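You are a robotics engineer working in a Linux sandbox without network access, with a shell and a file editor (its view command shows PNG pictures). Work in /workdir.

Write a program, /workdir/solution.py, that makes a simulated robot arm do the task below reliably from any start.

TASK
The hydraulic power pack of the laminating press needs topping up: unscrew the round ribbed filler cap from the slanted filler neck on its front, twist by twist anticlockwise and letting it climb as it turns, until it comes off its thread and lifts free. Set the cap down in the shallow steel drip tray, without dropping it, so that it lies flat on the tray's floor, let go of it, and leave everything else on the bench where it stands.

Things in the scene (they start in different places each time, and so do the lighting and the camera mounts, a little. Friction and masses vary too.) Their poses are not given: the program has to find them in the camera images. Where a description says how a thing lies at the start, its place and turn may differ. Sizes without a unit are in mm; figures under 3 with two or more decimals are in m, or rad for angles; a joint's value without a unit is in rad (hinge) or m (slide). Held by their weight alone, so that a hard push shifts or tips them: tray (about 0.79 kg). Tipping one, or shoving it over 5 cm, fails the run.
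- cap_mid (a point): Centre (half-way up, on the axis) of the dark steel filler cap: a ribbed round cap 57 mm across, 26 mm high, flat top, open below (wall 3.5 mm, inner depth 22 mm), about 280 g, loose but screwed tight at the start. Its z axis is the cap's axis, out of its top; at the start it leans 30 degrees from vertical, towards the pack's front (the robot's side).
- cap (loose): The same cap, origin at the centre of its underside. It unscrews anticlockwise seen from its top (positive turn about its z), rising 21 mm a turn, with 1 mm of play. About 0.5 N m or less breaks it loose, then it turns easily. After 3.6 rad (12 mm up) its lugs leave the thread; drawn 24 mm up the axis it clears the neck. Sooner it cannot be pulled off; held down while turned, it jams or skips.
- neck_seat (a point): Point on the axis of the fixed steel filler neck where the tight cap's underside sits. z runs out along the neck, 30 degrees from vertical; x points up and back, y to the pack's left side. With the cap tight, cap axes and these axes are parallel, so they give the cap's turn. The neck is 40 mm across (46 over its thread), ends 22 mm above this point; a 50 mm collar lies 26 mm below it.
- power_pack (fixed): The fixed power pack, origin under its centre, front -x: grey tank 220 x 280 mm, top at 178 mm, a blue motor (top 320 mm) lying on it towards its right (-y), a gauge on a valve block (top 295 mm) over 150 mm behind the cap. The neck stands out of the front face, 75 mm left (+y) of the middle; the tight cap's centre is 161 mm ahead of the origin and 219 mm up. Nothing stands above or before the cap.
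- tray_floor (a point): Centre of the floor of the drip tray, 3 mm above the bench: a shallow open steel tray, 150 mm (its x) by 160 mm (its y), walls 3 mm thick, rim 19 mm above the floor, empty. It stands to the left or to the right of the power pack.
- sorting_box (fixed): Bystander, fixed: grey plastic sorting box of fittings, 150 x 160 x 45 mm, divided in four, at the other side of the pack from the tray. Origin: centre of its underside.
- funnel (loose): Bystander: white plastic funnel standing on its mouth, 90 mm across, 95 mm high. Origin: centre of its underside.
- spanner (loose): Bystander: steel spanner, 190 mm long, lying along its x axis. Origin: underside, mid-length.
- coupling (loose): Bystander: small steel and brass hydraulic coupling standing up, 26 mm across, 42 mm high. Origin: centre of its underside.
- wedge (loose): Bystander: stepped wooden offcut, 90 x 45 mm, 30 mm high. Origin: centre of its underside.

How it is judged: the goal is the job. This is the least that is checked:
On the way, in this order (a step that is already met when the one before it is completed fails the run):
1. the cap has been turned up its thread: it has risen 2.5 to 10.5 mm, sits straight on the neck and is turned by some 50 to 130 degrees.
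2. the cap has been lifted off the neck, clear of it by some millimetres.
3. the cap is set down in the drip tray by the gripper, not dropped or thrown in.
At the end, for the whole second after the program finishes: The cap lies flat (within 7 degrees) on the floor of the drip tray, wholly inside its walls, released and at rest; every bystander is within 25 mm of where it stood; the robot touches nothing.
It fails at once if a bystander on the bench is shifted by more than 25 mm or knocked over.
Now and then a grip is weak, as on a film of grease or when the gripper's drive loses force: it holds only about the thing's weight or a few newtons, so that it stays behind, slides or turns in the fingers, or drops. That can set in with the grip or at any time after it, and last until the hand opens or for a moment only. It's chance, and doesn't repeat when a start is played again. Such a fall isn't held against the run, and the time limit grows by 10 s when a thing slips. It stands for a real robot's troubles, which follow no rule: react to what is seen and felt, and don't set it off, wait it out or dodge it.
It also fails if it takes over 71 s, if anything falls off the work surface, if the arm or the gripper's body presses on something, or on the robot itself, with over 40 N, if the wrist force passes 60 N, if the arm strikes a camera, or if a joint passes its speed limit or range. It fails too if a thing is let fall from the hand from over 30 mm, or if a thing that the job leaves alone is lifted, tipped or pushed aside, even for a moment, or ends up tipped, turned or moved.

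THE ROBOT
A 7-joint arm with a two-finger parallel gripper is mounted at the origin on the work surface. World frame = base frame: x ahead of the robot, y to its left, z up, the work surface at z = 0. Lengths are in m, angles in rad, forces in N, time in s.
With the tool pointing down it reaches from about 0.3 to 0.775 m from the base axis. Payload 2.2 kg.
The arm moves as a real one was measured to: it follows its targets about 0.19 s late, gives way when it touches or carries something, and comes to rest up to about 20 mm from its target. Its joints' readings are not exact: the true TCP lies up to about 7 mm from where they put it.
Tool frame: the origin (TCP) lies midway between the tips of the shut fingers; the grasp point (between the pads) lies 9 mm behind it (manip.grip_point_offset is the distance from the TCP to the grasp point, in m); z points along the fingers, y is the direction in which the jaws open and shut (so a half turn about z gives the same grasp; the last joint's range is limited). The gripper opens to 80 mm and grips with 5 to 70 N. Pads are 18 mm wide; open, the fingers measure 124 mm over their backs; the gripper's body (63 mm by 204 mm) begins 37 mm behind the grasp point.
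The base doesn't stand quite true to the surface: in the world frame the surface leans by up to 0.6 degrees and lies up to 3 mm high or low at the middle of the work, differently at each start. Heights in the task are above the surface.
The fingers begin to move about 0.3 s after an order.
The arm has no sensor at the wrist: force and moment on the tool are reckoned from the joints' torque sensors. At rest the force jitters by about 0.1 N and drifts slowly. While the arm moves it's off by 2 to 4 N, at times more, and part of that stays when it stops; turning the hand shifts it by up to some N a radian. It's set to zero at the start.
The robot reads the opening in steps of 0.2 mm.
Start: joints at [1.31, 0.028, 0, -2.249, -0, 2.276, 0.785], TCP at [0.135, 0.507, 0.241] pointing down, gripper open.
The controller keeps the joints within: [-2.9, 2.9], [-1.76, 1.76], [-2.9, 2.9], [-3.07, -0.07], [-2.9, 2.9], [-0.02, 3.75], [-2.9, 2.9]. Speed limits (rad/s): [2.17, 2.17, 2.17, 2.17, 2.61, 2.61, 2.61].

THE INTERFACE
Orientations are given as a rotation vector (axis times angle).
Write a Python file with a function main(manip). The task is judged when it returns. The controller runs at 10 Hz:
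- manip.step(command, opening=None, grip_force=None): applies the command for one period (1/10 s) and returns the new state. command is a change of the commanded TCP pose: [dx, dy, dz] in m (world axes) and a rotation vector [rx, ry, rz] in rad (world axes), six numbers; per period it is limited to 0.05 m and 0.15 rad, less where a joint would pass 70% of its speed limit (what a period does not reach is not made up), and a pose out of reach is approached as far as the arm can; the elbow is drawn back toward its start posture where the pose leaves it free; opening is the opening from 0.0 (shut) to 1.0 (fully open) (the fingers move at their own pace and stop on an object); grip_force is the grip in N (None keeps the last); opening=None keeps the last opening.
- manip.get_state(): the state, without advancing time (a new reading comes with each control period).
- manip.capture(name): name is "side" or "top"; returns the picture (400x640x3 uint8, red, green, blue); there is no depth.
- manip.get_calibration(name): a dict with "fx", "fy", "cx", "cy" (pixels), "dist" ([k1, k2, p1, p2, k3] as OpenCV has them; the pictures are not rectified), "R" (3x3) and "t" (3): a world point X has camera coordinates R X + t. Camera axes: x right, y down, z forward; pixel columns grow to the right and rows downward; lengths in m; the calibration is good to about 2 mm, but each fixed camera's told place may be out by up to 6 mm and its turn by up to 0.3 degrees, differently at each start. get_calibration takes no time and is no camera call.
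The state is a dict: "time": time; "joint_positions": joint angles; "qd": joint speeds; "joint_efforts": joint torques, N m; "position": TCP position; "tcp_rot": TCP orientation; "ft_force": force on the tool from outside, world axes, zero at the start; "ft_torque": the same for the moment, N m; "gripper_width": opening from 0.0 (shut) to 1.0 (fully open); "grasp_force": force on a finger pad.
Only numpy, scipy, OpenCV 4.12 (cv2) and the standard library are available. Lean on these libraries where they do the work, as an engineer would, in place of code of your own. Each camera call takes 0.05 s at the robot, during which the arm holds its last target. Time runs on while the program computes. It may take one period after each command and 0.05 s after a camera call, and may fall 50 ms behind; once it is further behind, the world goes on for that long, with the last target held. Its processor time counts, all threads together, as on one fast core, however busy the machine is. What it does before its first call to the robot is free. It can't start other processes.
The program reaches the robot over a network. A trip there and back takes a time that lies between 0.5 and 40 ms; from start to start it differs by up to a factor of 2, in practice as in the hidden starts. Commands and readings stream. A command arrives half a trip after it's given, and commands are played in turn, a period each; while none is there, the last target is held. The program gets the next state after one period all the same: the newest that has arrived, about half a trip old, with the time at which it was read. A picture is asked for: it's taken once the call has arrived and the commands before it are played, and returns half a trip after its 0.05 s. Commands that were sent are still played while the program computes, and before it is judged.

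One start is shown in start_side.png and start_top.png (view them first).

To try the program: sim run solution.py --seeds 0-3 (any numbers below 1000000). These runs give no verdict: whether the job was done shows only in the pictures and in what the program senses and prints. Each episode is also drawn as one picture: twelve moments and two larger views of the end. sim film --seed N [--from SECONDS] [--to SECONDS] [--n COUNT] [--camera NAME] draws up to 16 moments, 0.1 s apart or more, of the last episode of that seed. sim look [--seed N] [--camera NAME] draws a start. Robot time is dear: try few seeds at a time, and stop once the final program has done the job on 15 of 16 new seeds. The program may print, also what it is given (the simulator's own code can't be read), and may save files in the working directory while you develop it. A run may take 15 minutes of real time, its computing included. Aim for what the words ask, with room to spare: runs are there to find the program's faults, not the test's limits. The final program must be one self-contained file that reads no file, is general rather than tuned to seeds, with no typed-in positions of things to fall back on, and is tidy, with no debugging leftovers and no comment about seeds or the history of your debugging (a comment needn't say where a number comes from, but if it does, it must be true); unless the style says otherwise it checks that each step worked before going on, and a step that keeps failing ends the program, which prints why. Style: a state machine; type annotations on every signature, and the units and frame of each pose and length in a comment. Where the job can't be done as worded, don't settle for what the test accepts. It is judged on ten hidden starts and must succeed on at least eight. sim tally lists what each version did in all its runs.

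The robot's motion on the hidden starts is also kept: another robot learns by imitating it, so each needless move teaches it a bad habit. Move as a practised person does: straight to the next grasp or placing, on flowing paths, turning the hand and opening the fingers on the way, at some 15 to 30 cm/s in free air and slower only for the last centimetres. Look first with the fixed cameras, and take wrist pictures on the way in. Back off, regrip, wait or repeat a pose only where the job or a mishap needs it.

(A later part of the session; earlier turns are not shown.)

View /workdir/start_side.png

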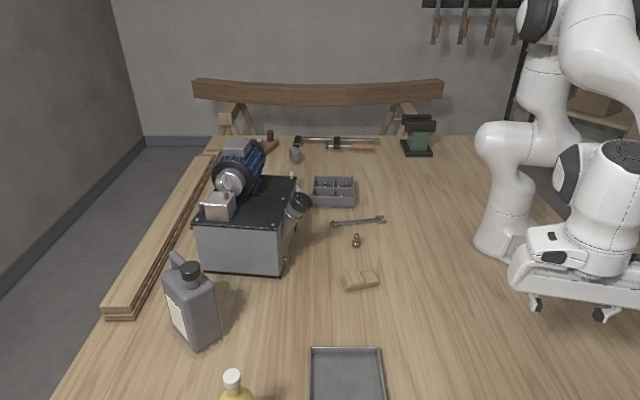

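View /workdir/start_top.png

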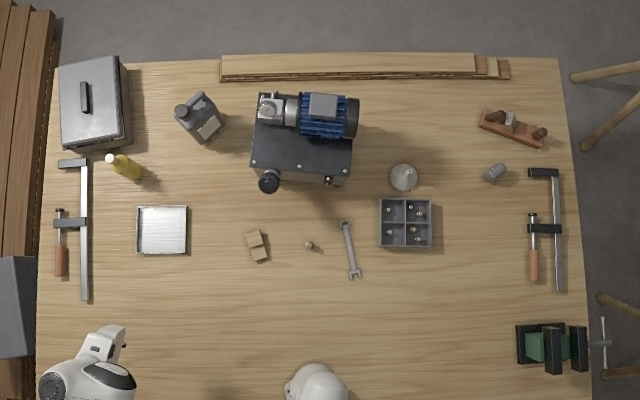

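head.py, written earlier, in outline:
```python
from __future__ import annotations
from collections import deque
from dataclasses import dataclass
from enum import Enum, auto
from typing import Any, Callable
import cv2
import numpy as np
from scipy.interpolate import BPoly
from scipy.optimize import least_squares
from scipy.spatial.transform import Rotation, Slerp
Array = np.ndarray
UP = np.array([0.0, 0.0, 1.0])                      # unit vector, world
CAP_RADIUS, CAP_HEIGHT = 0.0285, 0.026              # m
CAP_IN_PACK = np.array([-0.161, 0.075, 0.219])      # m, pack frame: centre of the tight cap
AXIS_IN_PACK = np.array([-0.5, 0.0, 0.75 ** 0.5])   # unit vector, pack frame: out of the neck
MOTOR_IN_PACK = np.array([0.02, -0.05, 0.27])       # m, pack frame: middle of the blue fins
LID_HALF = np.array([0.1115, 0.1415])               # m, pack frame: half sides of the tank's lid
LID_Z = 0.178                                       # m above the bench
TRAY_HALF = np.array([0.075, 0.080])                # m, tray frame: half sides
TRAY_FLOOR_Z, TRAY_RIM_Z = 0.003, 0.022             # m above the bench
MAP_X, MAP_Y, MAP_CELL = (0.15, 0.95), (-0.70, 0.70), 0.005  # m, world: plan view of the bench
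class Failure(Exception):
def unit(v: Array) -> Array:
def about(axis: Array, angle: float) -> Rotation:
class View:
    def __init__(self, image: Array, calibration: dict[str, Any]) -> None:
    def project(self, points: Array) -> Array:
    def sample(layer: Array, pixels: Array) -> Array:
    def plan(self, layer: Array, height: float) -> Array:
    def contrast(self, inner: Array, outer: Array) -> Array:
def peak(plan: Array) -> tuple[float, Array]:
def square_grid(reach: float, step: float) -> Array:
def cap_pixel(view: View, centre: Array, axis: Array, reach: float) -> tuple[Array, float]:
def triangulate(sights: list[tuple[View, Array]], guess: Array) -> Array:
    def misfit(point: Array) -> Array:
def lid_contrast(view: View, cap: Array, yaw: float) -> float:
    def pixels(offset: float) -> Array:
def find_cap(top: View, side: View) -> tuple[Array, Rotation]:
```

```bash
cd /workdir; cat > p2.py <<'E'
import pickle
def main(manip):
    top=View(manip.capture("top"),manip.get_calibration("top")); side=View(manip.capture("side"),manip.get_calibration("side"))
    cap,Rp=find_cap(top,side); tray=find_tray(top); ax=Rp.apply(AXIS_IN_PACK)
    s=manip.get_state(); S=dict(s=s,p=s['position'].copy(),R=Rotation.from_rotvec(s['tcp_rot']))
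    log=[];pics={}
    def step(p,R,tag,o=None,f=None):
        S['s']=manip.step(np.r_[p-S['p'],(R*S['R'].inv()).as_rotvec()],o,f); S['p']=p;S['R']=R
        log.append(dict(S['s'],cp=p,cR=R.as_rotvec(),tag=tag))
    def go(pts,R,T,tag,**k):
        B=BPoly(np.array([S['p'],*pts])[:,None],[0,1]); sl=Slerp([0,1],Rotation.concatenate([S['R'],R])); n=int(T*10)
        for i in range(1,n+1):
            u=i/n;u=u*u*(3-2*u); step(B(u),sl(u),tag,**k)
    def wait(n,tag,**k):
        for i in range(n): step(S['p'],S['R'],tag,**k)
    def pic(t): pics[t]=(manip.capture('side'),manip.capture('top'),S['s'])
    y=Rp.apply([0,-1,0]); Rg=Rotation.from_matrix(np.c_[np.cross(y,-ax),y,-ax])
    g=cap+ax*(0.002-0.0088)
    go([g+ax*0.14,g+ax*0.05],Rg,3,'app'); wait(6,'w'); 
    off=S['p']-S['s']['position']; ro=S['R']*Rotation.from_rotvec(S['s']['tcp_rot']).inv()
    go([g+ax*0.05+off],ro*Rg,.3,'corr'); wait(5,'w');pic('pre')
    go([g+off],ro*Rg,1,'down'); wait(5,'w'); pic('at')
    wait(10,'close',o=0,f=50); pic('grip')
    def twist(A,h0,T):
        n=int(T*10);p0=S['p'];R0=S['R']
        for i in range(1,n+1):
            u=i/n;u=u*u*(3-2*u); step(p0+ax*(h0*min(1,i/3)+A*u*.021/2/np.pi),about(ax,A*u)*R0,'tw')
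    twist(1.9,0.002,2.5); wait(4,'w'); pic('t1')
    wait(8,'open',o=1); go([S['p']],ro*Rg,2,'back'); wait(3,'w'); wait(10,'close',o=0)
    twist(2.1,0.002,2.5); wait(4,'w'); pic('t2')
    go([S['p']+ax*.04],S['R'],1.5,'lift'); wait(5,'w'); pic('lift')
    pickle.dump(dict(log=log,pics=pics,cap=cap,ax=ax,Rg=Rg.as_rotvec(),cal=(side.cal,top.cal)),open('log.pkl','wb'))
E
cat head.py p2.py > probe2.py; sim run probe2.py --seeds 0
cat > show.py <<'E'
import pickle,sys,numpy as np,cv2
from scipy.spatial.transform import Rotation as Ro
d=pickle.load(open(sys.argv[1],'rb')); G=Ro.from_rotvec(d['Rg']); M=G.as_matrix()*[1,-1,-1]
f=lambda v,w=6,p=1:''.join(f'{x:{w}.{p}f}' for x in v)
for l in d['log']:
    R=Ro.from_rotvec(l['tcp_rot']); C=Ro.from_rotvec(l['cR'])
    print(f"{l['time']:5.1f} {l['tag'][:6]:6s} p",f((l['position']-d['cap'])@M*1e3,7),' c-p',f((l['cp']-l['position'])@M*1e3),' dR',f(np.degrees((C*R.inv()).as_rotvec()@M)),' F',f(l['ft_force']@M),' T',f(l['ft_torque']@M,6,2),f" w{l['gripper_width']*80:5.1f} g{l['grasp_force']:5.1f} q7 {l['joint_positions'][6]:.2f}")
if d.get('pics'):
  from head import View
  rows=[]
  for i in (0,1):
    r=[]
    for k,v in d['pics'].items():
        u,w=View(v[i],d['cal'][i]).project(d['cap']).astype(int); r.append(cv2.resize(v[i][w-50:w+30,u-40:u+40],None,fx=4,fy=4,interpolation=cv2.INTER_CUBIC))
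    rows.append(np.hstack(r))
  cv2.imwrite('v.png',np.vstack(rows)[...,::-1])
E
python3 show.py log.pkl
```

View /workdir/v.png

```text
seed 0: ran (21.17 s, 0.15 s of it while the program computed)
  peaks (forces smoothed over 0.04 s; joint_speed as a share of its limit): {'wrist_N': 7.74, 'joint_speed': 0.59}
  printed:
    cap [0.7, 0.45] lid 0.44 0.012 [-2.1 -4.1  0. ]
    tray 0.83
seed 0 drawn, picture: /workdir/pics/film_17_0.png
1 run
  0.4 app    p  -424.9  333.2  267.5  c-p    2.8  -2.2  -0.9  dR   -0.1  -0.1  -0.3  F    0.1  -0.1   0.1  T  -0.02 -0.00  0.03  w 80.0 g  0.0 q7 0.79
  0.5 app    p  -424.7  333.2  267.3  c-p   10.6  -8.4  -3.3  dR   -0.3  -0.3  -1.1  F   -0.4  -0.2  -0.3  T  -0.01  0.01  0.02  w 80.0 g  0.0 q7 0.79
  0.6 app    p  -422.8  333.0  265.9  c-p   21.4 -18.2  -6.0  dR   -0.5  -0.6  -2.3  F   -1.2   0.5  -0.3  T   0.05  0.06 -0.04  w 80.0 g  0.0 q7 0.79
  0.7 app    p  -417.0  330.3  261.5  c-p   32.4 -28.7  -7.0  dR   -0.5  -1.1  -3.6  F   -1.4   0.6   0.0  T   0.05  0.08 -0.03  w 80.0 g  0.0 q7 0.79
  0.8 app    p  -405.0  323.5  254.9  c-p   40.7 -37.9  -7.1  dR   -0.3  -1.4  -5.0  F   -2.4   1.6  -0.4  T   0.20  0.18 -0.15  w 80.0 g  0.0 q7 0.79
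  0.9 app    p  -386.7  312.7  247.4  c-p   45.6 -45.2  -7.4  dR   -0.3  -1.6  -6.2  F   -0.4   1.3   0.2  T   0.14  0.08 -0.11  w 80.0 g  0.0 q7 0.79
  1.0 app    p  -363.6  298.2  239.7  c-p   47.8 -50.6  -8.5  dR   -0.3  -1.8  -7.0  F   -0.2   1.4  -1.1  T   0.16 -0.10 -0.14  w 80.0 g  0.0 q7 0.79
  1.1 app    p  -337.5  280.4  231.7  c-p   48.6 -53.9 -10.0  dR   -0.4  -2.0  -7.8  F    0.1   0.6  -0.7  T  -0.00 -0.08 -0.00  w 80.0 g  0.0 q7 0.80
  1.2 app    p  -309.5  259.9  223.1  c-p   48.4 -55.1 -11.6  dR   -0.5  -2.1  -8.4  F    1.1   0.5  -0.9  T   0.05 -0.14 -0.06  w 80.0 g  0.0 q7 0.81
  1.3 app    p  -280.7  237.4  213.8  c-p   47.5 -54.6 -13.0  dR   -0.6  -2.3  -8.9  F    2.7  -0.2   0.5  T  -0.06 -0.20 -0.01  w 80.0 g  0.0 q7 0.82
  1.4 app    p  -251.5  213.7  203.9  c-p   46.1 -52.6 -14.2  dR   -0.7  -2.5  -9.3  F    0.7   0.3  -1.8  T  -0.12 -0.14  0.03  w 80.0 g  0.0 q7 0.83
  1.5 app    p  -222.8  189.6  193.6  c-p   44.4 -49.7 -15.1  dR   -0.9  -2.7  -9.6  F    2.3   0.3  -1.4  T  -0.09 -0.31 -0.06  w 80.0 g  0.0 q7 0.84
  1.6 app    p  -195.1  165.6  183.1  c-p   42.4 -45.9 -16.1  dR   -1.1  -2.9  -9.8  F    2.4  -0.2  -0.6  T  -0.15 -0.19 -0.02  w 80.0 g  0.0 q7 0.85
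  1.7 app    p  -168.7  142.5  172.6  c-p   40.2 -41.8 -17.0  dR   -1.4  -3.0  -9.9  F    3.1   0.7  -2.1  T  -0.08 -0.41 -0.17  w 80.0 g  0.0 q7 0.86
  1.8 app    p  -143.9  120.7  162.2  c-p   37.7 -37.4 -17.9  dR   -1.6  -3.0 -10.0  F    4.2   0.1  -3.1  T  -0.30 -0.64 -0.13  w 80.0 g  0.0 q7 0.87
  1.9 app    p  -121.0  100.6  151.8  c-p   34.9 -33.1 -18.6  dR   -1.8  -3.0  -9.9  F    4.9  -0.6  -2.6  T  -0.34 -0.60 -0.16  w 80.0 g  0.0 q7 0.89
  2.0 app    p  -100.1   82.3  141.9  c-p   31.9 -28.8 -19.4  dR   -2.0  -2.9  -9.8  F    6.3  -0.1  -2.5  T  -0.21 -0.73 -0.28  w 80.0 g  0.0 q7 0.91
  2.1 app    p   -81.3   65.5  133.2  c-p   28.7 -24.2 -21.2  dR   -2.2  -2.8  -9.6  F    5.1  -2.4  -2.4  T  -0.63 -0.49 -0.06  w 80.0 g  0.0 q7 0.94
  2.2 app    p   -64.7   50.7  124.7  c-p   25.2 -19.7 -22.5  dR   -2.3  -2.6  -9.4  F    5.6  -1.8  -2.5  T  -0.56 -0.60 -0.17  w 80.0 g  0.0 q7 0.98
  2.3 app    p   -50.8   37.5  115.2  c-p   22.2 -15.1 -22.3  dR   -2.4  -2.5  -9.0  F    5.2  -3.4   0.1  T  -0.68 -0.28 -0.05  w 80.0 g  0.0 q7 1.02
  2.4 app    p   -39.8   26.0  105.2  c-p   20.0 -10.5 -21.0  dR   -2.4  -2.5  -8.6  F    6.1  -4.8  -2.3  T  -0.98 -0.53 -0.13  w 80.0 g  0.0 q7 1.08
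  2.5 app    p   -31.4   16.9   95.6  c-p   18.3  -6.6 -19.4  dR   -2.3  -2.4  -8.2  F    7.3  -4.7  -2.1  T  -0.96 -0.69 -0.24  w 80.0 g  0.0 q7 1.14
  2.6 app    p   -24.3   10.1   86.9  c-p   16.3  -3.8 -18.1  dR   -2.0  -2.3  -7.7  F    9.0  -5.4  -1.7  T  -1.06 -0.91 -0.36  w 80.0 g  0.0 q7 1.21
  2.7 app    p   -18.3    5.4   79.1  c-p   13.7  -1.8 -16.7  dR   -1.7  -2.1  -7.1  F    8.8  -4.8  -1.9  T  -0.96 -0.87 -0.36  w 80.0 g  0.0 q7 1.28
  2.8 app    p   -13.6    2.0   71.8  c-p   11.3  -0.2 -15.0  dR   -1.4  -2.0  -6.5  F    8.1  -5.9  -2.0  T  -1.12 -0.71 -0.35  w 80.0 g  0.0 q7 1.36
  2.9 app    p   -10.2   -0.3   65.1  c-p    9.2   1.1 -13.0  dR   -1.1  -1.8  -5.8  F    8.7  -7.0  -1.7  T  -1.27 -0.79 -0.38  w 80.0 g  0.0 q7 1.44
  3.0 app    p    -8.1   -1.8   59.0  c-p    7.7   2.1 -10.8  dR   -0.7  -1.7  -5.0  F    9.5  -6.0  -1.5  T  -1.08 -0.94 -0.47  w 80.0 g  0.0 q7 1.52
  3.1 app    p    -6.8   -2.6   53.8  c-p    6.7   2.7  -8.3  dR   -0.4  -1.5  -4.1  F   10.3  -5.8  -2.8  T  -1.13 -1.04 -0.51  w 80.0 g  0.0 q7 1.59
  3.2 app    p    -6.1   -3.0   49.7  c-p    6.1   3.0  -5.9  dR   -0.1  -1.3  -3.1  F    9.8  -7.3  -2.6  T  -1.32 -0.97 -0.51  w 80.0 g  0.0 q7 1.65
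  3.3 app    p    -5.8   -3.1   46.5  c-p    5.8   3.1  -3.3  dR    0.2  -1.1  -2.1  F   10.1  -7.4  -1.3  T  -1.31 -1.00 -0.52  w 80.0 g  0.0 q7 1.70
  3.4 w      p    -5.6   -3.0   44.5  c-p    5.6   3.0  -1.3  dR    0.5  -1.0  -1.3  F    9.5  -8.2  -1.3  T  -1.39 -0.90 -0.49  w 80.0 g  0.0 q7 1.73
  3.5 w      p    -5.3   -2.9   43.5  c-p    5.3   2.9  -0.3  dR    0.6  -1.0  -0.9  F    9.2  -7.9  -0.6  T  -1.35 -0.81 -0.47  w 80.0 g  0.0 q7 1.74
  3.6 w      p    -4.9   -2.9   43.3  c-p    4.9   2.9  -0.1  dR    0.6  -0.9  -0.8  F    8.7  -7.8  -0.5  T  -1.32 -0.76 -0.44  w 80.0 g  0.0 q7 1.74
  3.7 w      p    -4.6   -2.9   43.4  c-p    4.6   2.9  -0.2  dR    0.6  -0.9  -0.8  F    8.6  -7.7  -0.7  T  -1.35 -0.75 -0.45  w 80.0 g  0.0 q7 1.74
  3.8 w      p    -4.5   -2.9   43.4  c-p    4.5   2.9  -0.2  dR    0.6  -0.8  -0.8  F    8.6  -7.9  -0.8  T  -1.36 -0.75 -0.45  w 80.0 g  0.0 q7 1.74
  3.9 w      p    -4.4   -2.9   43.4  c-p    4.4   2.9  -0.2  dR    0.7  -0.8  -0.8  F    8.7  -8.1  -0.9  T  -1.36 -0.76 -0.44  w 80.0 g  0.0 q7 1.74
  4.0 corr   p    -4.3   -3.0   43.4  c-p    5.5   3.7  -0.2  dR    0.9  -1.0  -1.1  F    8.7  -8.0  -0.7  T  -1.38 -0.73 -0.46  w 80.0 g  0.0 q7 1.74
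  4.1 corr   p    -3.9   -2.7   43.5  c-p    7.2   4.9  -0.5  dR    1.1  -1.2  -1.4  F    8.4  -7.7  -0.6  T  -1.31 -0.69 -0.45  w 80.0 g  0.0 q7 1.74
  4.2 corr   p    -2.9   -2.0   43.9  c-p    7.3   4.9  -0.9  dR    1.1  -1.2  -1.4  F    8.5  -7.5  -0.7  T  -1.28 -0.70 -0.45  w 80.0 g  0.0 q7 1.74
  4.3 w      p    -1.5   -1.0   44.2  c-p    5.9   4.0  -1.1  dR    0.8  -1.0  -1.1  F    9.2  -7.5  -1.1  T  -1.30 -0.79 -0.49  w 80.0 g  0.0 q7 1.75
  4.4 w      p    -0.6   -0.5   44.1  c-p    5.0   3.5  -1.1  dR    0.7  -0.8  -0.9  F    8.5  -7.8  -1.5  T  -1.39 -0.67 -0.48  w 80.0 g  0.0 q7 1.75
  4.5 w      p    -0.2   -0.3   43.9  c-p    4.7   3.3  -0.8  dR    0.7  -0.8  -0.8  F    8.4  -7.6  -1.7  T  -1.38 -0.67 -0.47  w 80.0 g  0.0 q7 1.75
  4.6 w      p    -0.1   -0.3   43.7  c-p    4.6   3.2  -0.7  dR    0.7  -0.8  -0.8  F    8.4  -7.9  -1.6  T  -1.39 -0.68 -0.49  w 80.0 g  0.0 q7 1.75
  4.7 w      p    -0.1   -0.3   43.6  c-p    4.5   3.2  -0.6  dR    0.7  -0.7  -0.9  F    8.2  -7.8  -1.5  T  -1.39 -0.65 -0.47  w 80.0 g  0.0 q7 1.75
  4.9 down   p    -0.0   -0.3   43.6  c-p    4.4   3.3  -2.0  dR    0.7  -0.7  -0.9  F    8.3  -7.9  -1.5  T  -1.40 -0.65 -0.47  w 80.0 g  0.0 q7 1.75
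  5.0 down   p    -0.0   -0.3   43.4  c-p    4.4   3.3  -5.6  dR    0.7  -0.7  -0.9  F    8.2  -8.0  -1.2  T  -1.43 -0.63 -0.47  w 80.0 g  0.0 q7 1.75
  5.1 down   p    -0.1   -0.3   42.5  c-p    4.5   3.2 -10.3  dR    0.7  -0.7  -0.8  F    8.3  -8.2  -1.0  T  -1.42 -0.67 -0.47  w 80.0 g  0.0 q7 1.76
  5.2 down   p    -0.2   -0.5   40.1  c-p    4.6   3.4 -14.7  dR    0.7  -0.6  -0.8  F    8.2  -8.9  -0.3  T  -1.50 -0.66 -0.49  w 80.0 g  0.0 q7 1.77
  5.3 down   p    -0.5   -0.9   35.7  c-p    4.9   3.9 -17.7  dR    0.8  -0.4  -0.8  F    8.8  -8.1  -0.8  T  -1.40 -0.74 -0.50  w 80.0 g  0.0 q7 1.79
  5.4 down   p    -0.7   -1.4   29.6  c-p    5.2   4.4 -19.0  dR    0.9  -0.3  -0.8  F    8.3  -7.9  -0.7  T  -1.37 -0.71 -0.51  w 80.0 g  0.0 q7 1.82
  5.5 down   p    -1.0   -1.8   22.4  c-p    5.4   4.8 -18.5  dR    0.9  -0.3  -0.8  F    8.6  -8.6  -1.0  T  -1.46 -0.74 -0.49  w 80.0 g  0.0 q7 1.85
  5.6 down   p    -1.1   -2.0   14.7  c-p    5.5   5.0 -16.5  dR    1.0  -0.3  -0.7  F    8.4  -8.4  -0.5  T  -1.39 -0.69 -0.52  w 80.0 g  0.0 q7 1.89
  5.7 down   p    -1.1   -2.1    7.4  c-p    5.5   5.0 -13.0  dR    1.0  -0.4  -0.7  F    8.5  -9.0  -1.5  T  -1.59 -0.70 -0.50  w 80.0 g  0.0 q7 1.92
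  5.8 down   p    -1.0   -1.8    1.1  c-p    5.4   4.7  -8.0  dR    1.0  -0.5  -0.7  F    8.5  -8.1  -1.3  T  -1.39 -0.70 -0.50  w 80.0 g  0.0 q7 1.95
  5.9 w      p    -0.9   -1.1   -3.7  c-p    5.4   4.0  -3.3  dR    1.0  -0.6  -0.7  F    9.1  -8.3  -1.3  T  -1.41 -0.78 -0.51  w 80.0 g  0.0 q7 1.96
  6.0 w      p    -0.7   -0.1   -6.3  c-p    5.1   3.1  -0.6  dR    1.0  -0.7  -0.7  F    9.4  -7.7  -1.5  T  -1.37 -0.79 -0.52  w 80.0 g  0.0 q7 1.97
  6.1 w      p    -0.2    0.3   -7.3  c-p    4.6   2.7   0.3  dR    0.9  -0.7  -0.7  F    8.7  -7.3  -1.5  T  -1.30 -0.69 -0.46  w 80.0 g  0.0 q7 1.97
  6.2 w      p     0.2    0.4   -7.2  c-p    4.2   2.5   0.2  dR    0.9  -0.7  -0.7  F    9.0  -7.5  -1.6  T  -1.33 -0.76 -0.48  w 80.0 g  0.0 q7 1.97
  6.3 w      p     0.4    0.5   -7.2  c-p    4.0   2.5   0.2  dR    0.9  -0.7  -0.7  F    8.8  -7.6  -1.7  T  -1.35 -0.75 -0.49  w 80.0 g  0.0 q7 1.97
  6.5 close  p     0.5    0.3   -7.2  c-p    3.9   2.7   0.2  dR    0.9  -0.7  -0.7  F    9.0  -7.7  -1.6  T  -1.34 -0.74 -0.49  w 80.0 g  0.0 q7 1.97
  6.6 close  p     0.6    0.1   -7.2  c-p    3.8   2.9   0.2  dR    1.0  -0.7  -0.7  F    8.8  -7.4  -1.5  T  -1.32 -0.74 -0.48  w 80.0 g  0.0 q7 1.97
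  6.7 close  p     0.8   -0.3   -7.3  c-p    3.7   3.2   0.3  dR    1.0  -0.7  -0.7  F    9.0  -7.3  -1.6  T  -1.28 -0.73 -0.49  w 80.0 g  0.0 q7 1.97
  6.8 close  p     1.0   -0.7   -7.3  c-p    3.4   3.7   0.4  dR    1.0  -0.6  -0.7  F    8.2  -7.3  -1.5  T  -1.29 -0.64 -0.45  w 75.3 g  0.0 q7 1.97
  6.9 close  p     1.2   -0.9   -7.4  c-p    3.3   3.9   0.4  dR    0.9  -0.6  -0.7  F    8.1   1.7  -9.0  T   0.73 -0.48 -0.48  w 66.0 g  5.5 q7 1.97
  7.0 close  p     0.8    4.1   -7.5  c-p    3.6  -1.2   0.5  dR    0.4  -0.6  -0.8  F    9.8 -12.4   5.4  T  -2.51 -1.15 -0.49  w 56.4 g 36.5 q7 1.97
  7.1 close  p     0.9    4.0   -7.6  c-p    3.5  -1.1   0.6  dR    0.4  -0.6  -0.8  F    4.8  -7.9   3.1  T  -1.46  0.04 -0.48  w 56.4 g 49.9 q7 1.98
  7.2 close  p     0.9    4.0   -7.6  c-p    3.5  -1.1   0.6  dR    0.4  -0.6  -0.8  F    5.0  -7.8   3.1  T  -1.46  0.04 -0.49  w 56.4 g 49.9 q7 1.98
  7.3 close  p     0.9    4.0   -7.6  c-p    3.5  -1.1   0.6  dR    0.4  -0.6  -0.8  F    4.9  -7.8   2.9  T  -1.45  0.03 -0.50  w 56.4 g 49.9 q7 1.98
  7.4 close  p     0.9    4.0   -7.5  c-p    3.5  -1.1   0.6  dR    0.4  -0.6  -0.8  F    5.1  -7.8   2.8  T  -1.48  0.01 -0.48  w 56.4 g 49.9 q7 1.98
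  7.7 tw     p     0.9    4.0   -7.5  c-p    3.5  -1.1   1.3  dR    0.4  -0.6  -0.3  F    5.1  -7.7   2.3  T  -1.43 -0.01 -0.48  w 56.4 g 49.9 q7 1.98
  7.8 tw     p     0.9    4.0   -7.5  c-p    3.5  -1.1   2.0  dR    0.4  -0.6   1.2  F    5.4  -8.0   2.4  T  -1.47 -0.05 -0.50  w 56.4 g 49.9 q7 1.98
  7.9 tw     p     0.9    4.0   -7.5  c-p    3.5  -1.1   2.8  dR    0.4  -0.5   3.5  F    6.1  -8.2   2.0  T  -1.53 -0.20 -0.55  w 56.4 g 49.9 q7 1.97
  8.0 tw     p     0.9    4.1   -7.5  c-p    3.5  -1.1   3.0  dR    0.4  -0.5   5.8  F    5.4  -8.6   2.9  T  -1.57 -0.06 -0.67  w 56.4 g 49.9 q7 1.96
  8.1 tw     p     0.9    4.2   -7.4  c-p    3.5  -1.2   3.1  dR    0.5  -0.5   7.5  F    5.6  -7.5   3.4  T  -1.42 -0.08 -0.65  w 56.4 g 49.9 q7 1.92
  8.2 tw     p     1.0    4.3   -7.3  c-p    3.4  -1.4   3.2  dR    0.5  -0.4   8.8  F    5.6  -6.8   3.4  T  -1.32 -0.09 -0.60  w 56.4 g 49.9 q7 1.87
  8.3 tw     p     1.1    4.4   -7.1  c-p    3.3  -1.5   3.3  dR    0.5  -0.3   9.8  F    5.5  -6.4   4.1  T  -1.28 -0.12 -0.54  w 56.4 g 49.9 q7 1.80
  8.4 tw     p     1.2    4.6   -6.9  c-p    3.2  -1.6   3.5  dR    0.6  -0.2  10.7  F    5.4  -6.9   4.7  T  -1.25 -0.11 -0.50  w 56.4 g 49.9 q7 1.72
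  8.5 tw     p     1.4    4.7   -6.9  c-p    3.0  -1.8   3.8  dR    0.6  -0.2  11.4  F    4.5  -5.9   5.0  T  -1.10  0.06 -0.43  w 56.4 g 49.9 q7 1.62
  8.6 tw     p     1.5    4.7   -6.8  c-p    2.9  -1.8   4.1  dR    0.6  -0.3  12.1  F    4.3  -4.3   4.7  T  -0.82  0.11 -0.41  w 56.4 g 49.9 q7 1.51
  8.7 tw     p     1.4    4.8   -6.8  c-p    3.0  -1.8   4.4  dR    0.5  -0.3  12.6  F    2.6  -4.4   4.3  T  -0.79  0.38 -0.30  w 56.4 g 49.9 q7 1.40
  8.8 tw     p     1.2    4.7   -6.6  c-p    3.2  -1.7   4.6  dR    0.5  -0.4  13.0  F    2.9  -3.3   3.3  T  -0.74  0.35 -0.31  w 56.4 g 49.9 q7 1.28
  8.9 tw     p     1.0    4.2   -6.5  c-p    3.4  -1.3   4.9  dR    0.5  -0.4  13.2  F    1.6  -2.4   4.3  T  -0.48  0.49 -0.28  w 56.4 g 49.9 q7 1.16
  9.0 tw     p     1.0    4.1   -6.3  c-p    3.4  -1.2   5.1  dR    0.4  -0.5  13.3  F    1.0  -3.4   4.3  T  -0.53  0.64 -0.20  w 56.4 g 49.9 q7 1.04
  9.1 tw     p     1.1    4.3   -6.0  c-p    3.3  -1.4   5.2  dR    0.3  -0.5  13.3  F   -0.4  -3.8   4.3  T  -0.61  0.90 -0.09  w 56.4 g 49.9 q7 0.91
  9.2 tw     p     1.1    4.5   -5.7  c-p    3.3  -1.5   5.2  dR    0.2  -0.5  13.0  F   -0.7  -1.7   3.9  T  -0.26  0.99 -0.14  w 56.4 g 49.9 q7 0.79
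  9.3 tw     p     1.1    4.7   -5.4  c-p    3.3  -1.7   5.2  dR    0.1  -0.5  12.6  F   -0.9  -1.1   5.5  T  -0.12  1.15 -0.13  w 56.4 g 49.9 q7 0.67
  9.4 tw     p     1.1    4.9   -5.1  c-p    3.3  -1.9   5.2  dR   -0.0  -0.5  12.1  F   -1.4   0.1   3.7  T  -0.00  1.11 -0.21  w 56.4 g 49.9 q7 0.56
  9.5 tw     p     1.1    5.1   -4.7  c-p    3.4  -2.1   5.2  dR   -0.1  -0.5  11.3  F   -2.9  -1.2   3.3  T  -0.25  1.35 -0.10  w 56.4 g 49.9 q7 0.45
  9.6 tw     p     1.0    5.3   -4.5  c-p    3.4  -2.3   5.2  dR   -0.3  -0.5  10.4  F   -4.0  -1.2   3.6  T  -0.29  1.61 -0.05  w 56.4 g 49.9 q7 0.35
  9.7 tw     p     0.9    5.4   -4.2  c-p    3.5  -2.5   5.1  dR   -0.4  -0.5   9.3  F   -4.6  -2.7   4.5  T  -0.54  1.72 -0.00  w 56.4 g 49.9 q7 0.26
  9.8 tw     p     0.8    5.6   -3.9  c-p    3.6  -2.6   5.0  dR   -0.5  -0.5   8.1  F   -5.5  -2.6   4.4  T  -0.61  1.81  0.02  w 56.4 g 49.9 q7 0.18
  9.9 tw     p     0.7    5.7   -3.7  c-p    3.7  -2.7   4.9  dR   -0.6  -0.5   6.7  F   -5.3  -2.2   4.4  T  -0.53  1.82 -0.02  w 56.4 g 49.9 q7 0.11
 10.0 tw     p     0.7    5.8   -3.5  c-p    3.7  -2.8   4.8  dR   -0.6  -0.4   5.1  F   -5.6  -3.6   5.5  T  -0.80  1.88  0.08  w 56.4 g 49.9 q7 0.05
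 10.1 tw     p     0.6    5.8   -3.3  c-p    3.8  -2.9   4.7  dR   -0.7  -0.4   3.3  F   -6.2  -2.9   5.3  T  -0.68  2.05  0.06  w 56.4 g 49.9 q7 0.01
 10.2 w      p     0.5    5.9   -3.2  c-p    3.9  -2.9   4.6  dR   -0.7  -0.4   1.8  F   -6.0  -1.8   5.4  T  -0.52  2.00  0.01  w 56.4 g 50.0 q7 -0.01
 10.3 w      p     0.5    5.9   -3.2  c-p    3.9  -2.9   4.6  dR   -0.7  -0.4   1.2  F   -6.1  -2.2   5.1  T  -0.62  2.02  0.03  w 56.4 g 50.0 q7 -0.02
 10.4 w      p     0.5    5.9   -3.2  c-p    3.9  -2.9   4.5  dR   -0.7  -0.4   1.0  F   -6.1  -2.4   5.5  T  -0.60  2.02  0.02  w 56.4 g 50.0 q7 -0.03
 10.5 w      p     0.5    5.9   -3.2  c-p    3.9  -2.9   4.5  dR   -0.7  -0.4   0.9  F   -5.9  -1.9   5.3  T  -0.56  2.01 -0.01  w 56.4 g 49.9 q7 -0.03
 10.7 open   p     0.5    5.9   -3.2  c-p    3.9  -2.9   4.5  dR   -0.7  -0.4   0.9  F   -6.0  -2.0   5.2  T  -0.55  2.02 -0.00  w 56.4 g 50.0 q7 -0.03
 10.8 open   p     0.5    5.9   -3.2  c-p    3.9  -2.9   4.5  dR   -0.7  -0.4   0.8  F   -6.1  -2.0   5.2  T  -0.55  2.04 -0.00  w 56.4 g 50.0 q7 -0.03
 10.9 open   p     0.5    5.9   -3.2  c-p    3.9  -2.9   4.5  dR   -0.7  -0.4   0.8  F   -5.9  -1.9   5.4  T  -0.53  2.04  0.00  w 56.4 g 49.9 q7 -0.03
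 11.0 open   p     0.6    5.8   -3.2  c-p    3.8  -2.9   4.5  dR   -0.7  -0.4   0.7  F   -4.2  -0.8   0.1  T  -0.14  1.56  0.00  w 61.1 g  1.5 q7 -0.03
 11.1 open   p     0.7    5.8   -3.2  c-p    3.7  -2.8   4.5  dR   -0.7  -0.4   0.6  F   -2.2  -1.7  -0.0  T  -0.31  1.12  0.11  w 70.4 g  0.0 q7 -0.03
 11.2 open   p     0.7    5.8   -3.2  c-p    3.7  -2.8   4.5  dR   -0.7  -0.4   0.6  F   -2.2  -1.5  -0.1  T  -0.31  1.13  0.13  w 78.4 g  0.0 q7 -0.04
 11.3 open   p     0.7    5.8   -3.2  c-p    3.7  -2.8   4.5  dR   -0.7  -0.4   0.6  F   -2.3  -1.6  -0.1  T  -0.31  1.12  0.13  w 79.8 g  0.0 q7 -0.04
 11.4 open   p     0.7    5.8   -3.2  c-p    3.7  -2.8   4.5  dR   -0.7  -0.4   0.6  F   -2.4  -1.7   0.2  T  -0.32  1.14  0.13  w 80.0 g  0.0 q7 -0.04
 11.5 back   p     0.7    5.8   -3.2  c-p    3.7  -2.8   4.5  dR   -0.7  -0.4  -0.2  F   -2.6  -1.5  -0.0  T  -0.33  1.13  0.12  w 80.0 g  0.0 q7 -0.04
 11.6 back   p     0.8    5.7   -3.2  c-p    3.6  -2.8   4.5  dR   -0.8  -0.4  -2.4  F   -2.5  -1.5   0.1  T  -0.29  1.15  0.12  w 80.0 g  0.0 q7 -0.04
 11.7 back   p     1.0    5.6   -3.2  c-p    3.4  -2.6   4.5  dR   -0.8  -0.4  -5.6  F   -2.3  -1.4  -0.1  T  -0.27  1.10  0.12  w 80.0 g  0.0 q7 -0.03
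 11.8 back   p     1.2    5.1   -3.2  c-p    3.2  -2.2   4.6  dR   -0.8  -0.4  -8.4  F   -1.6  -0.7  -0.6  T  -0.18  0.98  0.08  w 80.0 g  0.0 q7 -0.01
 11.9 back   p     1.4    4.6   -3.3  c-p    3.0  -1.7   4.7  dR   -0.7  -0.5 -10.7  F   -0.6  -0.4  -1.6  T  -0.11  0.77  0.09  w 80.0 g  0.0 q7 0.05
 12.0 back   p     1.6    4.2   -3.4  c-p    2.8  -1.2   4.8  dR   -0.6  -0.5 -12.5  F   -0.6  -0.4  -2.0  T  -0.10  0.72  0.05  w 80.0 g  0.0 q7 0.13
 12.1 back   p     1.6    4.0   -3.5  c-p    2.8  -1.0   4.9  dR   -0.6  -0.6 -14.0  F   -0.1  -0.2  -1.3  T  -0.08  0.68  0.05  w 80.0 g  0.0 q7 0.23
 12.2 back   p     1.6    4.1   -3.5  c-p    2.8  -1.2   4.8  dR   -0.5  -0.7 -15.1  F    0.5   0.5  -1.3  T   0.04  0.62  0.00  w 80.0 g  0.0 q7 0.35
 12.3 back   p     1.5    4.3   -3.4  c-p    2.9  -1.4   4.8  dR   -0.4  -0.8 -15.9  F    0.1   1.0  -0.4  T   0.12  0.68 -0.02  w 80.0 g  0.0 q7 0.48
 12.4 back   p     1.2    4.4   -3.5  c-p    3.2  -1.4   4.8  dR   -0.3  -0.9 -16.4  F    1.1   0.1   0.4  T  -0.00  0.52 -0.02  w 80.0 g  0.0 q7 0.62
 12.5 back   p     0.9    4.2   -3.5  c-p    3.5  -1.2   4.9  dR   -0.2  -0.9 -16.7  F    5.0   0.7  -1.0  T   0.04 -0.13 -0.18  w 80.0 g  0.0 q7 0.76
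 12.6 back   p     0.6    3.9   -3.7  c-p    3.8  -1.0   5.0  dR   -0.1  -0.9 -16.6  F    5.8   0.5  -0.9  T  -0.01 -0.21 -0.21  w 80.0 g  0.0 q7 0.92
 12.7 back   p     0.2    3.7   -3.8  c-p    4.2  -0.7   5.1  dR    0.0  -1.0 -16.2  F    6.1  -1.1  -1.1  T  -0.23 -0.31 -0.22  w 80.0 g  0.0 q7 1.07
 12.8 back   p    -0.0    3.5   -3.8  c-p    4.5  -0.5   5.2  dR    0.1  -1.0 -15.5  F    7.5  -0.4  -1.6  T  -0.17 -0.60 -0.32  w 80.0 g  0.0 q7 1.22
 12.9 back   p    -0.1    3.4   -3.8  c-p    4.5  -0.4   5.2  dR    0.2  -1.0 -14.5  F    8.1  -3.4  -0.9  T  -0.64 -0.64 -0.32  w 80.0 g  0.0 q7 1.36
 13.0 back   p    -0.1    3.4   -3.8  c-p    4.5  -0.4   5.2  dR    0.2  -1.0 -13.1  F    9.5  -4.6  -0.9  T  -0.78 -0.86 -0.42  w 80.0 g  0.0 q7 1.49
 13.1 back   p    -0.1    3.3   -3.7  c-p    4.5  -0.4   5.1  dR    0.2  -1.0 -11.5  F    9.5  -4.6  -1.1  T  -0.86 -0.90 -0.46  w 80.0 g  0.0 q7 1.61
 13.2 back   p    -0.0    3.3   -3.7  c-p    4.4  -0.4   5.1  dR    0.2  -0.9  -9.4  F    9.6  -6.3  -0.3  T  -1.09 -0.87 -0.48  w 80.0 g  0.0 q7 1.72
 13.3 back   p     0.0    3.3   -3.7  c-p    4.4  -0.3   5.0  dR    0.2  -0.9  -7.1  F    8.9  -8.6  -1.4  T  -1.48 -0.77 -0.48  w 80.0 g  0.0 q7 1.80
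 13.4 back   p     0.1    3.2   -3.7  c-p    4.3  -0.3   5.0  dR    0.2  -0.9  -4.4  F    7.8  -8.5   0.3  T  -1.44 -0.56 -0.46  w 80.0 g  0.0 q7 1.86
 13.5 w      p     0.1    3.1   -3.7  c-p    4.3  -0.2   5.0  dR    0.2  -0.9  -2.3  F    7.4  -8.1   0.6  T  -1.34 -0.51 -0.44  w 80.0 g  0.0 q7 1.90
 13.6 w      p     0.2    3.2   -3.6  c-p    4.2  -0.2   5.0  dR    0.2  -0.9  -1.3  F    7.7  -8.5   0.5  T  -1.38 -0.56 -0.46  w 80.0 g  0.0 q7 1.92
 13.7 w      p     0.2    3.2   -3.6  c-p    4.2  -0.2   5.0  dR    0.2  -0.9  -1.0  F    7.8  -8.7   0.0  T  -1.48 -0.57 -0.46  w 80.0 g  0.0 q7 1.93
 13.8 close  p     0.3    3.2   -3.6  c-p    4.1  -0.2   5.0  dR    0.2  -0.9  -0.8  F    7.8  -8.7   0.1  T  -1.45 -0.60 -0.45  w 80.0 g  0.0 q7 1.93
 13.9 close  p     0.3    3.2   -3.6  c-p    4.1  -0.2   5.0  dR    0.2  -0.9  -0.8  F    7.8  -8.6   0.2  T  -1.44 -0.58 -0.46  w 80.0 g  0.0 q7 1.93
 14.0 close  p     0.3    3.2   -3.6  c-p    4.1  -0.2   5.0  dR    0.2  -0.9  -0.8  F    7.9  -8.4   0.1  T  -1.43 -0.57 -0.46  w 80.0 g  0.0 q7 1.93
 14.1 close  p     0.3    3.2   -3.6  c-p    4.1  -0.2   5.0  dR    0.2  -0.9  -0.8  F    7.7  -8.5   0.4  T  -1.43 -0.56 -0.46  w 75.3 g  0.0 q7 1.93
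 14.2 close  p     0.3    3.2   -3.6  c-p    4.1  -0.2   5.0  dR    0.2  -0.9  -0.8  F    7.8  -8.4   0.1  T  -1.43 -0.59 -0.46  w 66.0 g  0.0 q7 1.93
 14.3 close  p     0.4    2.9   -3.6  c-p    4.0   0.0   5.0  dR    0.2  -0.9  -0.7  F    4.9  -9.2   3.2  T  -1.55  0.12 -0.45  w 57.4 g 49.9 q7 1.93
 14.4 close  p     0.4    2.9   -3.6  c-p    4.0   0.0   5.0  dR    0.2  -0.9  -0.7  F    5.6 -10.3   2.3  T  -1.82 -0.10 -0.46  w 57.2 g 49.9 q7 1.93
 14.5 close  p     0.4    2.9   -3.6  c-p    4.0   0.0   5.0  dR    0.2  -0.9  -0.7  F    5.5 -10.3   2.5  T  -1.83 -0.10 -0.47  w 57.2 g 49.9 q7 1.93
 14.6 close  p     0.4    2.9   -3.6  c-p    4.0   0.0   5.0  dR    0.2  -0.9  -0.7  F    5.7 -10.1   2.5  T  -1.82 -0.12 -0.45  w 57.2 g 49.9 q7 1.93
 14.7 close  p     0.4    2.9   -3.6  c-p    4.0   0.0   5.0  dR    0.2  -0.9  -0.7  F    5.9 -10.2   2.5  T  -1.77 -0.11 -0.44  w 57.2 g 49.9 q7 1.93
 14.8 tw     p     0.4    2.9   -3.6  c-p    4.0   0.0   5.7  dR    0.2  -0.9  -0.2  F    5.7 -10.1   2.3  T  -1.75 -0.13 -0.46  w 57.2 g 49.9 q7 1.93
 14.9 tw     p     0.4    2.9   -3.6  c-p    4.0   0.0   6.5  dR    0.2  -0.9   1.5  F    5.7 -10.1   2.4  T  -1.74 -0.13 -0.47  w 57.2 g 49.9 q7 1.93
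 15.0 tw     p     0.4    2.9   -3.6  c-p    4.0   0.0   7.2  dR    0.2  -0.9   4.0  F    6.1 -10.0   1.4  T  -1.76 -0.22 -0.51  w 57.2 g 49.9 q7 1.93
 15.1 tw     p     0.4    2.9   -3.5  c-p    4.0   0.0   7.4  dR    0.3  -0.9   6.3  F    5.6  -9.3   2.2  T  -1.65 -0.10 -0.52  w 57.2 g 49.9 q7 1.91
 15.2 tw     p     0.5    3.0   -3.4  c-p    3.9  -0.0   7.5  dR    0.3  -0.8   8.0  F    4.7 -10.3   3.7  T  -1.76  0.08 -0.53  w 57.2 g 49.9 q7 1.86
 15.3 tw     p     0.6    3.0   -3.2  c-p    3.8  -0.1   7.6  dR    0.3  -0.7   9.5  F    5.2  -9.6   2.5  T  -1.71  0.01 -0.53  w 57.2 g 49.9 q7 1.80
 15.4 tw     p     0.7    3.1   -3.0  c-p    3.7  -0.2   7.7  dR    0.4  -0.6  10.7  F    6.1  -7.6   0.1  T  -1.36 -0.22 -0.46  w 57.2 g 49.9 q7 1.73
 15.5 tw     p     0.9    3.3   -2.8  c-p    3.5  -0.4   7.9  dR    0.4  -0.6  11.7  F    4.9  -7.1   1.1  T  -1.24  0.04 -0.39  w 57.2 g 49.9 q7 1.64
 15.6 tw     p     1.1    3.7   -2.6  c-p    3.3  -0.7   8.1  dR    0.4  -0.6  12.6  F    5.0  -6.7   0.8  T  -1.19  0.07 -0.41  w 57.2 g 49.9 q7 1.53
 15.7 tw     p     1.3    3.9   -2.4  c-p    3.2  -1.0   8.2  dR    0.3  -0.6  13.4  F    5.4  -3.4   0.9  T  -0.70 -0.05 -0.44  w 57.2 g 49.9 q7 1.42
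 15.8 tw     p     1.3    4.1   -2.0  c-p    3.1  -1.2   8.3  dR    0.3  -0.6  14.0  F    3.6  -2.3  -0.5  T  -0.56  0.20 -0.33  w 57.2 g 49.9 q7 1.29
 15.9 tw     p     1.3    4.3   -1.8  c-p    3.1  -1.4   8.4  dR    0.2  -0.6  14.5  F    2.0  -1.7   1.3  T  -0.37  0.53 -0.27  w 57.2 g 50.0 q7 1.17
 16.0 tw     p     1.4    4.5   -1.4  c-p    3.1  -1.6   8.5  dR    0.1  -0.6  14.8  F    1.5  -0.6   1.4  T  -0.18  0.62 -0.27  w 57.2 g 50.0 q7 1.03
 16.1 tw     p     1.3    4.7   -1.1  c-p    3.1  -1.8   8.6  dR    0.0  -0.7  14.9  F    0.9   0.1   1.0  T  -0.04  0.76 -0.25  w 57.2 g 50.0 q7 0.90
 16.2 tw     p     1.3    5.0   -0.8  c-p    3.1  -2.0   8.7  dR   -0.1  -0.7  14.8  F    0.1  -0.8   0.7  T  -0.18  0.82 -0.22  w 57.2 g 50.0 q7 0.76
 16.3 tw     p     1.2    5.2   -0.4  c-p    3.2  -2.3   8.7  dR   -0.3  -0.7  14.5  F   -1.1  -0.6   1.7  T  -0.11  1.12 -0.15  w 57.2 g 50.0 q7 0.63
 16.4 tw     p     1.1    5.5    0.0  c-p    3.3  -2.6   8.7  dR   -0.4  -0.7  14.0  F   -3.2  -1.4   2.1  T  -0.24  1.43 -0.08  w 57.2 g 50.0 q7 0.50
 16.5 tw     p     1.0    5.7    0.4  c-p    3.4  -2.8   8.7  dR   -0.6  -0.7  13.4  F   -2.8   0.7   0.7  T   0.02  1.36 -0.17  w 57.2 g 50.0 q7 0.38
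 16.6 tw     p     0.8    5.9    0.7  c-p    3.6  -3.0   8.6  dR   -0.7  -0.7  12.6  F   -3.9   0.9   1.3  T   0.09  1.58 -0.15  w 57.2 g 50.0 q7 0.26
 16.7 tw     p     0.7    6.1    1.1  c-p    3.8  -3.1   8.5  dR   -0.7  -0.7  11.5  F   -6.1   0.8   1.3  T   0.03  1.94 -0.10  w 57.2 g 50.0 q7 0.15
 16.8 tw     p     0.6    6.1    1.4  c-p    3.9  -3.2   8.5  dR   -0.7  -0.7  10.3  F   -6.4   0.3  -0.1  T  -0.08  1.95 -0.10  w 57.2 g 50.0 q7 0.05
 16.9 tw     p     0.4    6.2    1.7  c-p    4.0  -3.3   8.4  dR   -0.7  -0.7   8.9  F   -5.3  -0.4   0.6  T  -0.23  1.80 -0.06  w 57.2 g 50.0 q7 -0.03
 17.0 tw     p     0.2    6.3    2.0  c-p    4.2  -3.4   8.3  dR   -0.7  -0.7   7.3  F   -6.3  -1.9   0.4  T  -0.43  1.92  0.02  w 57.2 g 50.0 q7 -0.11
 17.1 tw     p     0.1    6.3    2.2  c-p    4.3  -3.4   8.2  dR   -0.7  -0.7   5.5  F   -6.1  -0.7   1.3  T  -0.29  1.97 -0.07  w 57.2 g 50.0 q7 -0.17
 17.2 tw     p     0.0    6.3    2.3  c-p    4.4  -3.4   8.1  dR   -0.7  -0.7   3.6  F   -7.4  -1.2   1.3  T  -0.31  2.18 -0.07  w 57.2 g 50.0 q7 -0.21
 17.3 w      p     0.0    6.3    2.4  c-p    4.4  -3.4   8.0  dR   -0.7  -0.7   2.0  F   -7.9  -1.6   1.3  T  -0.36  2.21 -0.05  w 57.2 g 50.0 q7 -0.24
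 17.4 w      p    -0.0    6.3    2.4  c-p    4.4  -3.4   8.0  dR   -0.7  -0.7   1.3  F   -8.1  -2.2   1.5  T  -0.46  2.25 -0.04  w 57.2 g 50.0 q7 -0.25
 17.5 w      p    -0.0    6.3    2.4  c-p    4.4  -3.4   8.0  dR   -0.7  -0.7   1.1  F   -8.2  -2.7   1.3  T  -0.57  2.26 -0.02  w 57.2 g 50.0 q7 -0.26
 17.6 w      p    -0.0    6.3    2.4  c-p    4.4  -3.4   8.0  dR   -0.7  -0.7   1.0  F   -8.5  -2.8   0.9  T  -0.56  2.31 -0.02  w 57.2 g 50.0 q7 -0.26
 17.8 lift   p    -0.0    6.3    2.4  c-p    4.4  -3.4   8.5  dR   -0.7  -0.7   0.9  F   -8.4  -2.6   1.0  T  -0.54  2.35 -0.04  w 57.2 g 50.0 q7 -0.26
 17.9 lift   p    -0.0    6.3    2.4  c-p    4.4  -3.4   9.9  dR   -0.7  -0.7   0.9  F   -8.4  -2.6   0.5  T  -0.56  2.28 -0.02  w 57.2 g 50.0 q7 -0.26
 18.0 lift   p     0.0    6.3    2.5  c-p    4.4  -3.4  12.1  dR   -0.7  -0.7   0.9  F   -7.6  -2.5  -0.8  T  -0.51  2.13  0.01  w 57.2 g 50.0 q7 -0.26
 18.1 lift   p     0.0    6.3    2.5  c-p    4.4  -3.4  14.9  dR   -0.7  -0.8   0.9  F   -7.2  -2.1  -2.9  T  -0.44  1.96  0.01  w 57.2 g 50.0 q7 -0.27
 18.2 lift   p     0.1    6.3    2.6  c-p    4.4  -3.4  18.2  dR   -0.7  -1.0   0.8  F   -6.7  -2.3  -5.5  T  -0.40  1.78  0.04  w 57.2 g 50.0 q7 -0.28
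 18.3 lift   p     0.1    6.3    2.7  c-p    4.3  -3.3  21.7  dR   -0.7  -1.1   0.8  F   -5.8  -2.1  -8.3  T  -0.36  1.57  0.12  w 57.2 g 50.0 q7 -0.29
 18.4 lift   p     0.1    6.2    3.1  c-p    4.3  -3.3  25.3  dR   -0.7  -1.3   0.7  F   -6.5  -2.3  -8.2  T  -0.39  1.72  0.17  w 57.2 g 50.0 q7 -0.30
 18.5 lift   p    -0.2    6.3    4.9  c-p    4.6  -3.4  27.5  dR   -0.6  -1.5   0.6  F   -7.1  -2.9  -4.7  T  -0.51  1.91  0.17  w 57.2 g 50.0 q7 -0.32
 18.6 lift   p     0.3    6.2    9.2  c-p    4.1  -3.2  27.1  dR   -0.5  -1.4   0.6  F   -7.4  -2.0  -4.8  T  -0.38  1.86  0.11  w 57.2 g 50.0 q7 -0.33
 18.7 lift   p     2.3    5.8   15.0  c-p    2.1  -2.9  25.1  dR   -0.5  -1.2   0.6  F   -7.6  -2.2  -4.0  T  -0.43  1.95  0.10  w 57.2 g 50.0 q7 -0.34
 18.8 lift   p     4.1    5.3   20.6  c-p    0.3  -2.4  22.7  dR   -0.5  -0.9   0.6  F   -7.2  -1.4  -3.9  T  -0.29  1.92  0.06  w 57.2 g 50.0 q7 -0.35
 18.9 lift   p     4.7    5.0   25.4  c-p   -0.3  -2.0  20.8  dR   -0.4  -0.8   0.6  F   -5.5  -2.2  -4.6  T  -0.39  1.59  0.12  w 57.2 g 50.0 q7 -0.37
 19.0 lift   p     4.5    4.8   29.3  c-p   -0.1  -1.9  19.2  dR   -0.4  -0.8   0.6  F   -5.6  -2.4  -4.9  T  -0.41  1.57  0.12  w 57.2 g 50.0 q7 -0.37
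 19.1 lift   p     4.2    4.8   32.3  c-p    0.2  -1.8  17.6  dR   -0.4  -0.8   0.6  F   -5.3  -2.0  -4.6  T  -0.35  1.56  0.10  w 57.2 g 50.0 q7 -0.38
 19.2 lift   p     3.9    4.8   34.6  c-p    0.5  -1.8  15.8  dR   -0.4  -0.8   0.6  F   -5.6  -1.2  -4.5  T  -0.24  1.59  0.04  w 57.2 g 50.0 q7 -0.39
 19.3 w      p     3.6    4.9   36.2  c-p    0.8  -1.9  14.2  dR   -0.4  -0.8   0.6  F   -6.3  -1.4  -4.8  T  -0.30  1.71  0.06  w 57.2 g 50.0 q7 -0.39
 19.4 w      p     3.3    5.2   37.1  c-p    1.1  -2.3  13.3  dR   -0.4  -0.8   0.6  F   -6.4  -1.6  -4.8  T  -0.30  1.73  0.09  w 57.2 g 50.0 q7 -0.39
 19.5 w      p     2.8    5.7   37.5  c-p    1.6  -2.8  12.9  dR   -0.5  -0.8   0.6  F   -6.0  -1.5  -4.9  T  -0.25  1.69  0.06  w 57.2 g 50.0 q7 -0.40
 19.6 w      p     2.4    6.3   37.5  c-p    2.0  -3.3  12.9  dR   -0.5  -0.9   0.6  F   -5.8  -0.8  -4.7  T  -0.18  1.63  0.04  w 57.2 g 50.0 q7 -0.40
 19.7 w      p     2.1    6.8   37.6  c-p    2.3  -3.9  12.8  dR   -0.6  -0.9   0.6  F   -5.7  -0.9  -4.2  T  -0.18  1.65  0.05  w 57.2 g 50.0 q7 -0.40
```

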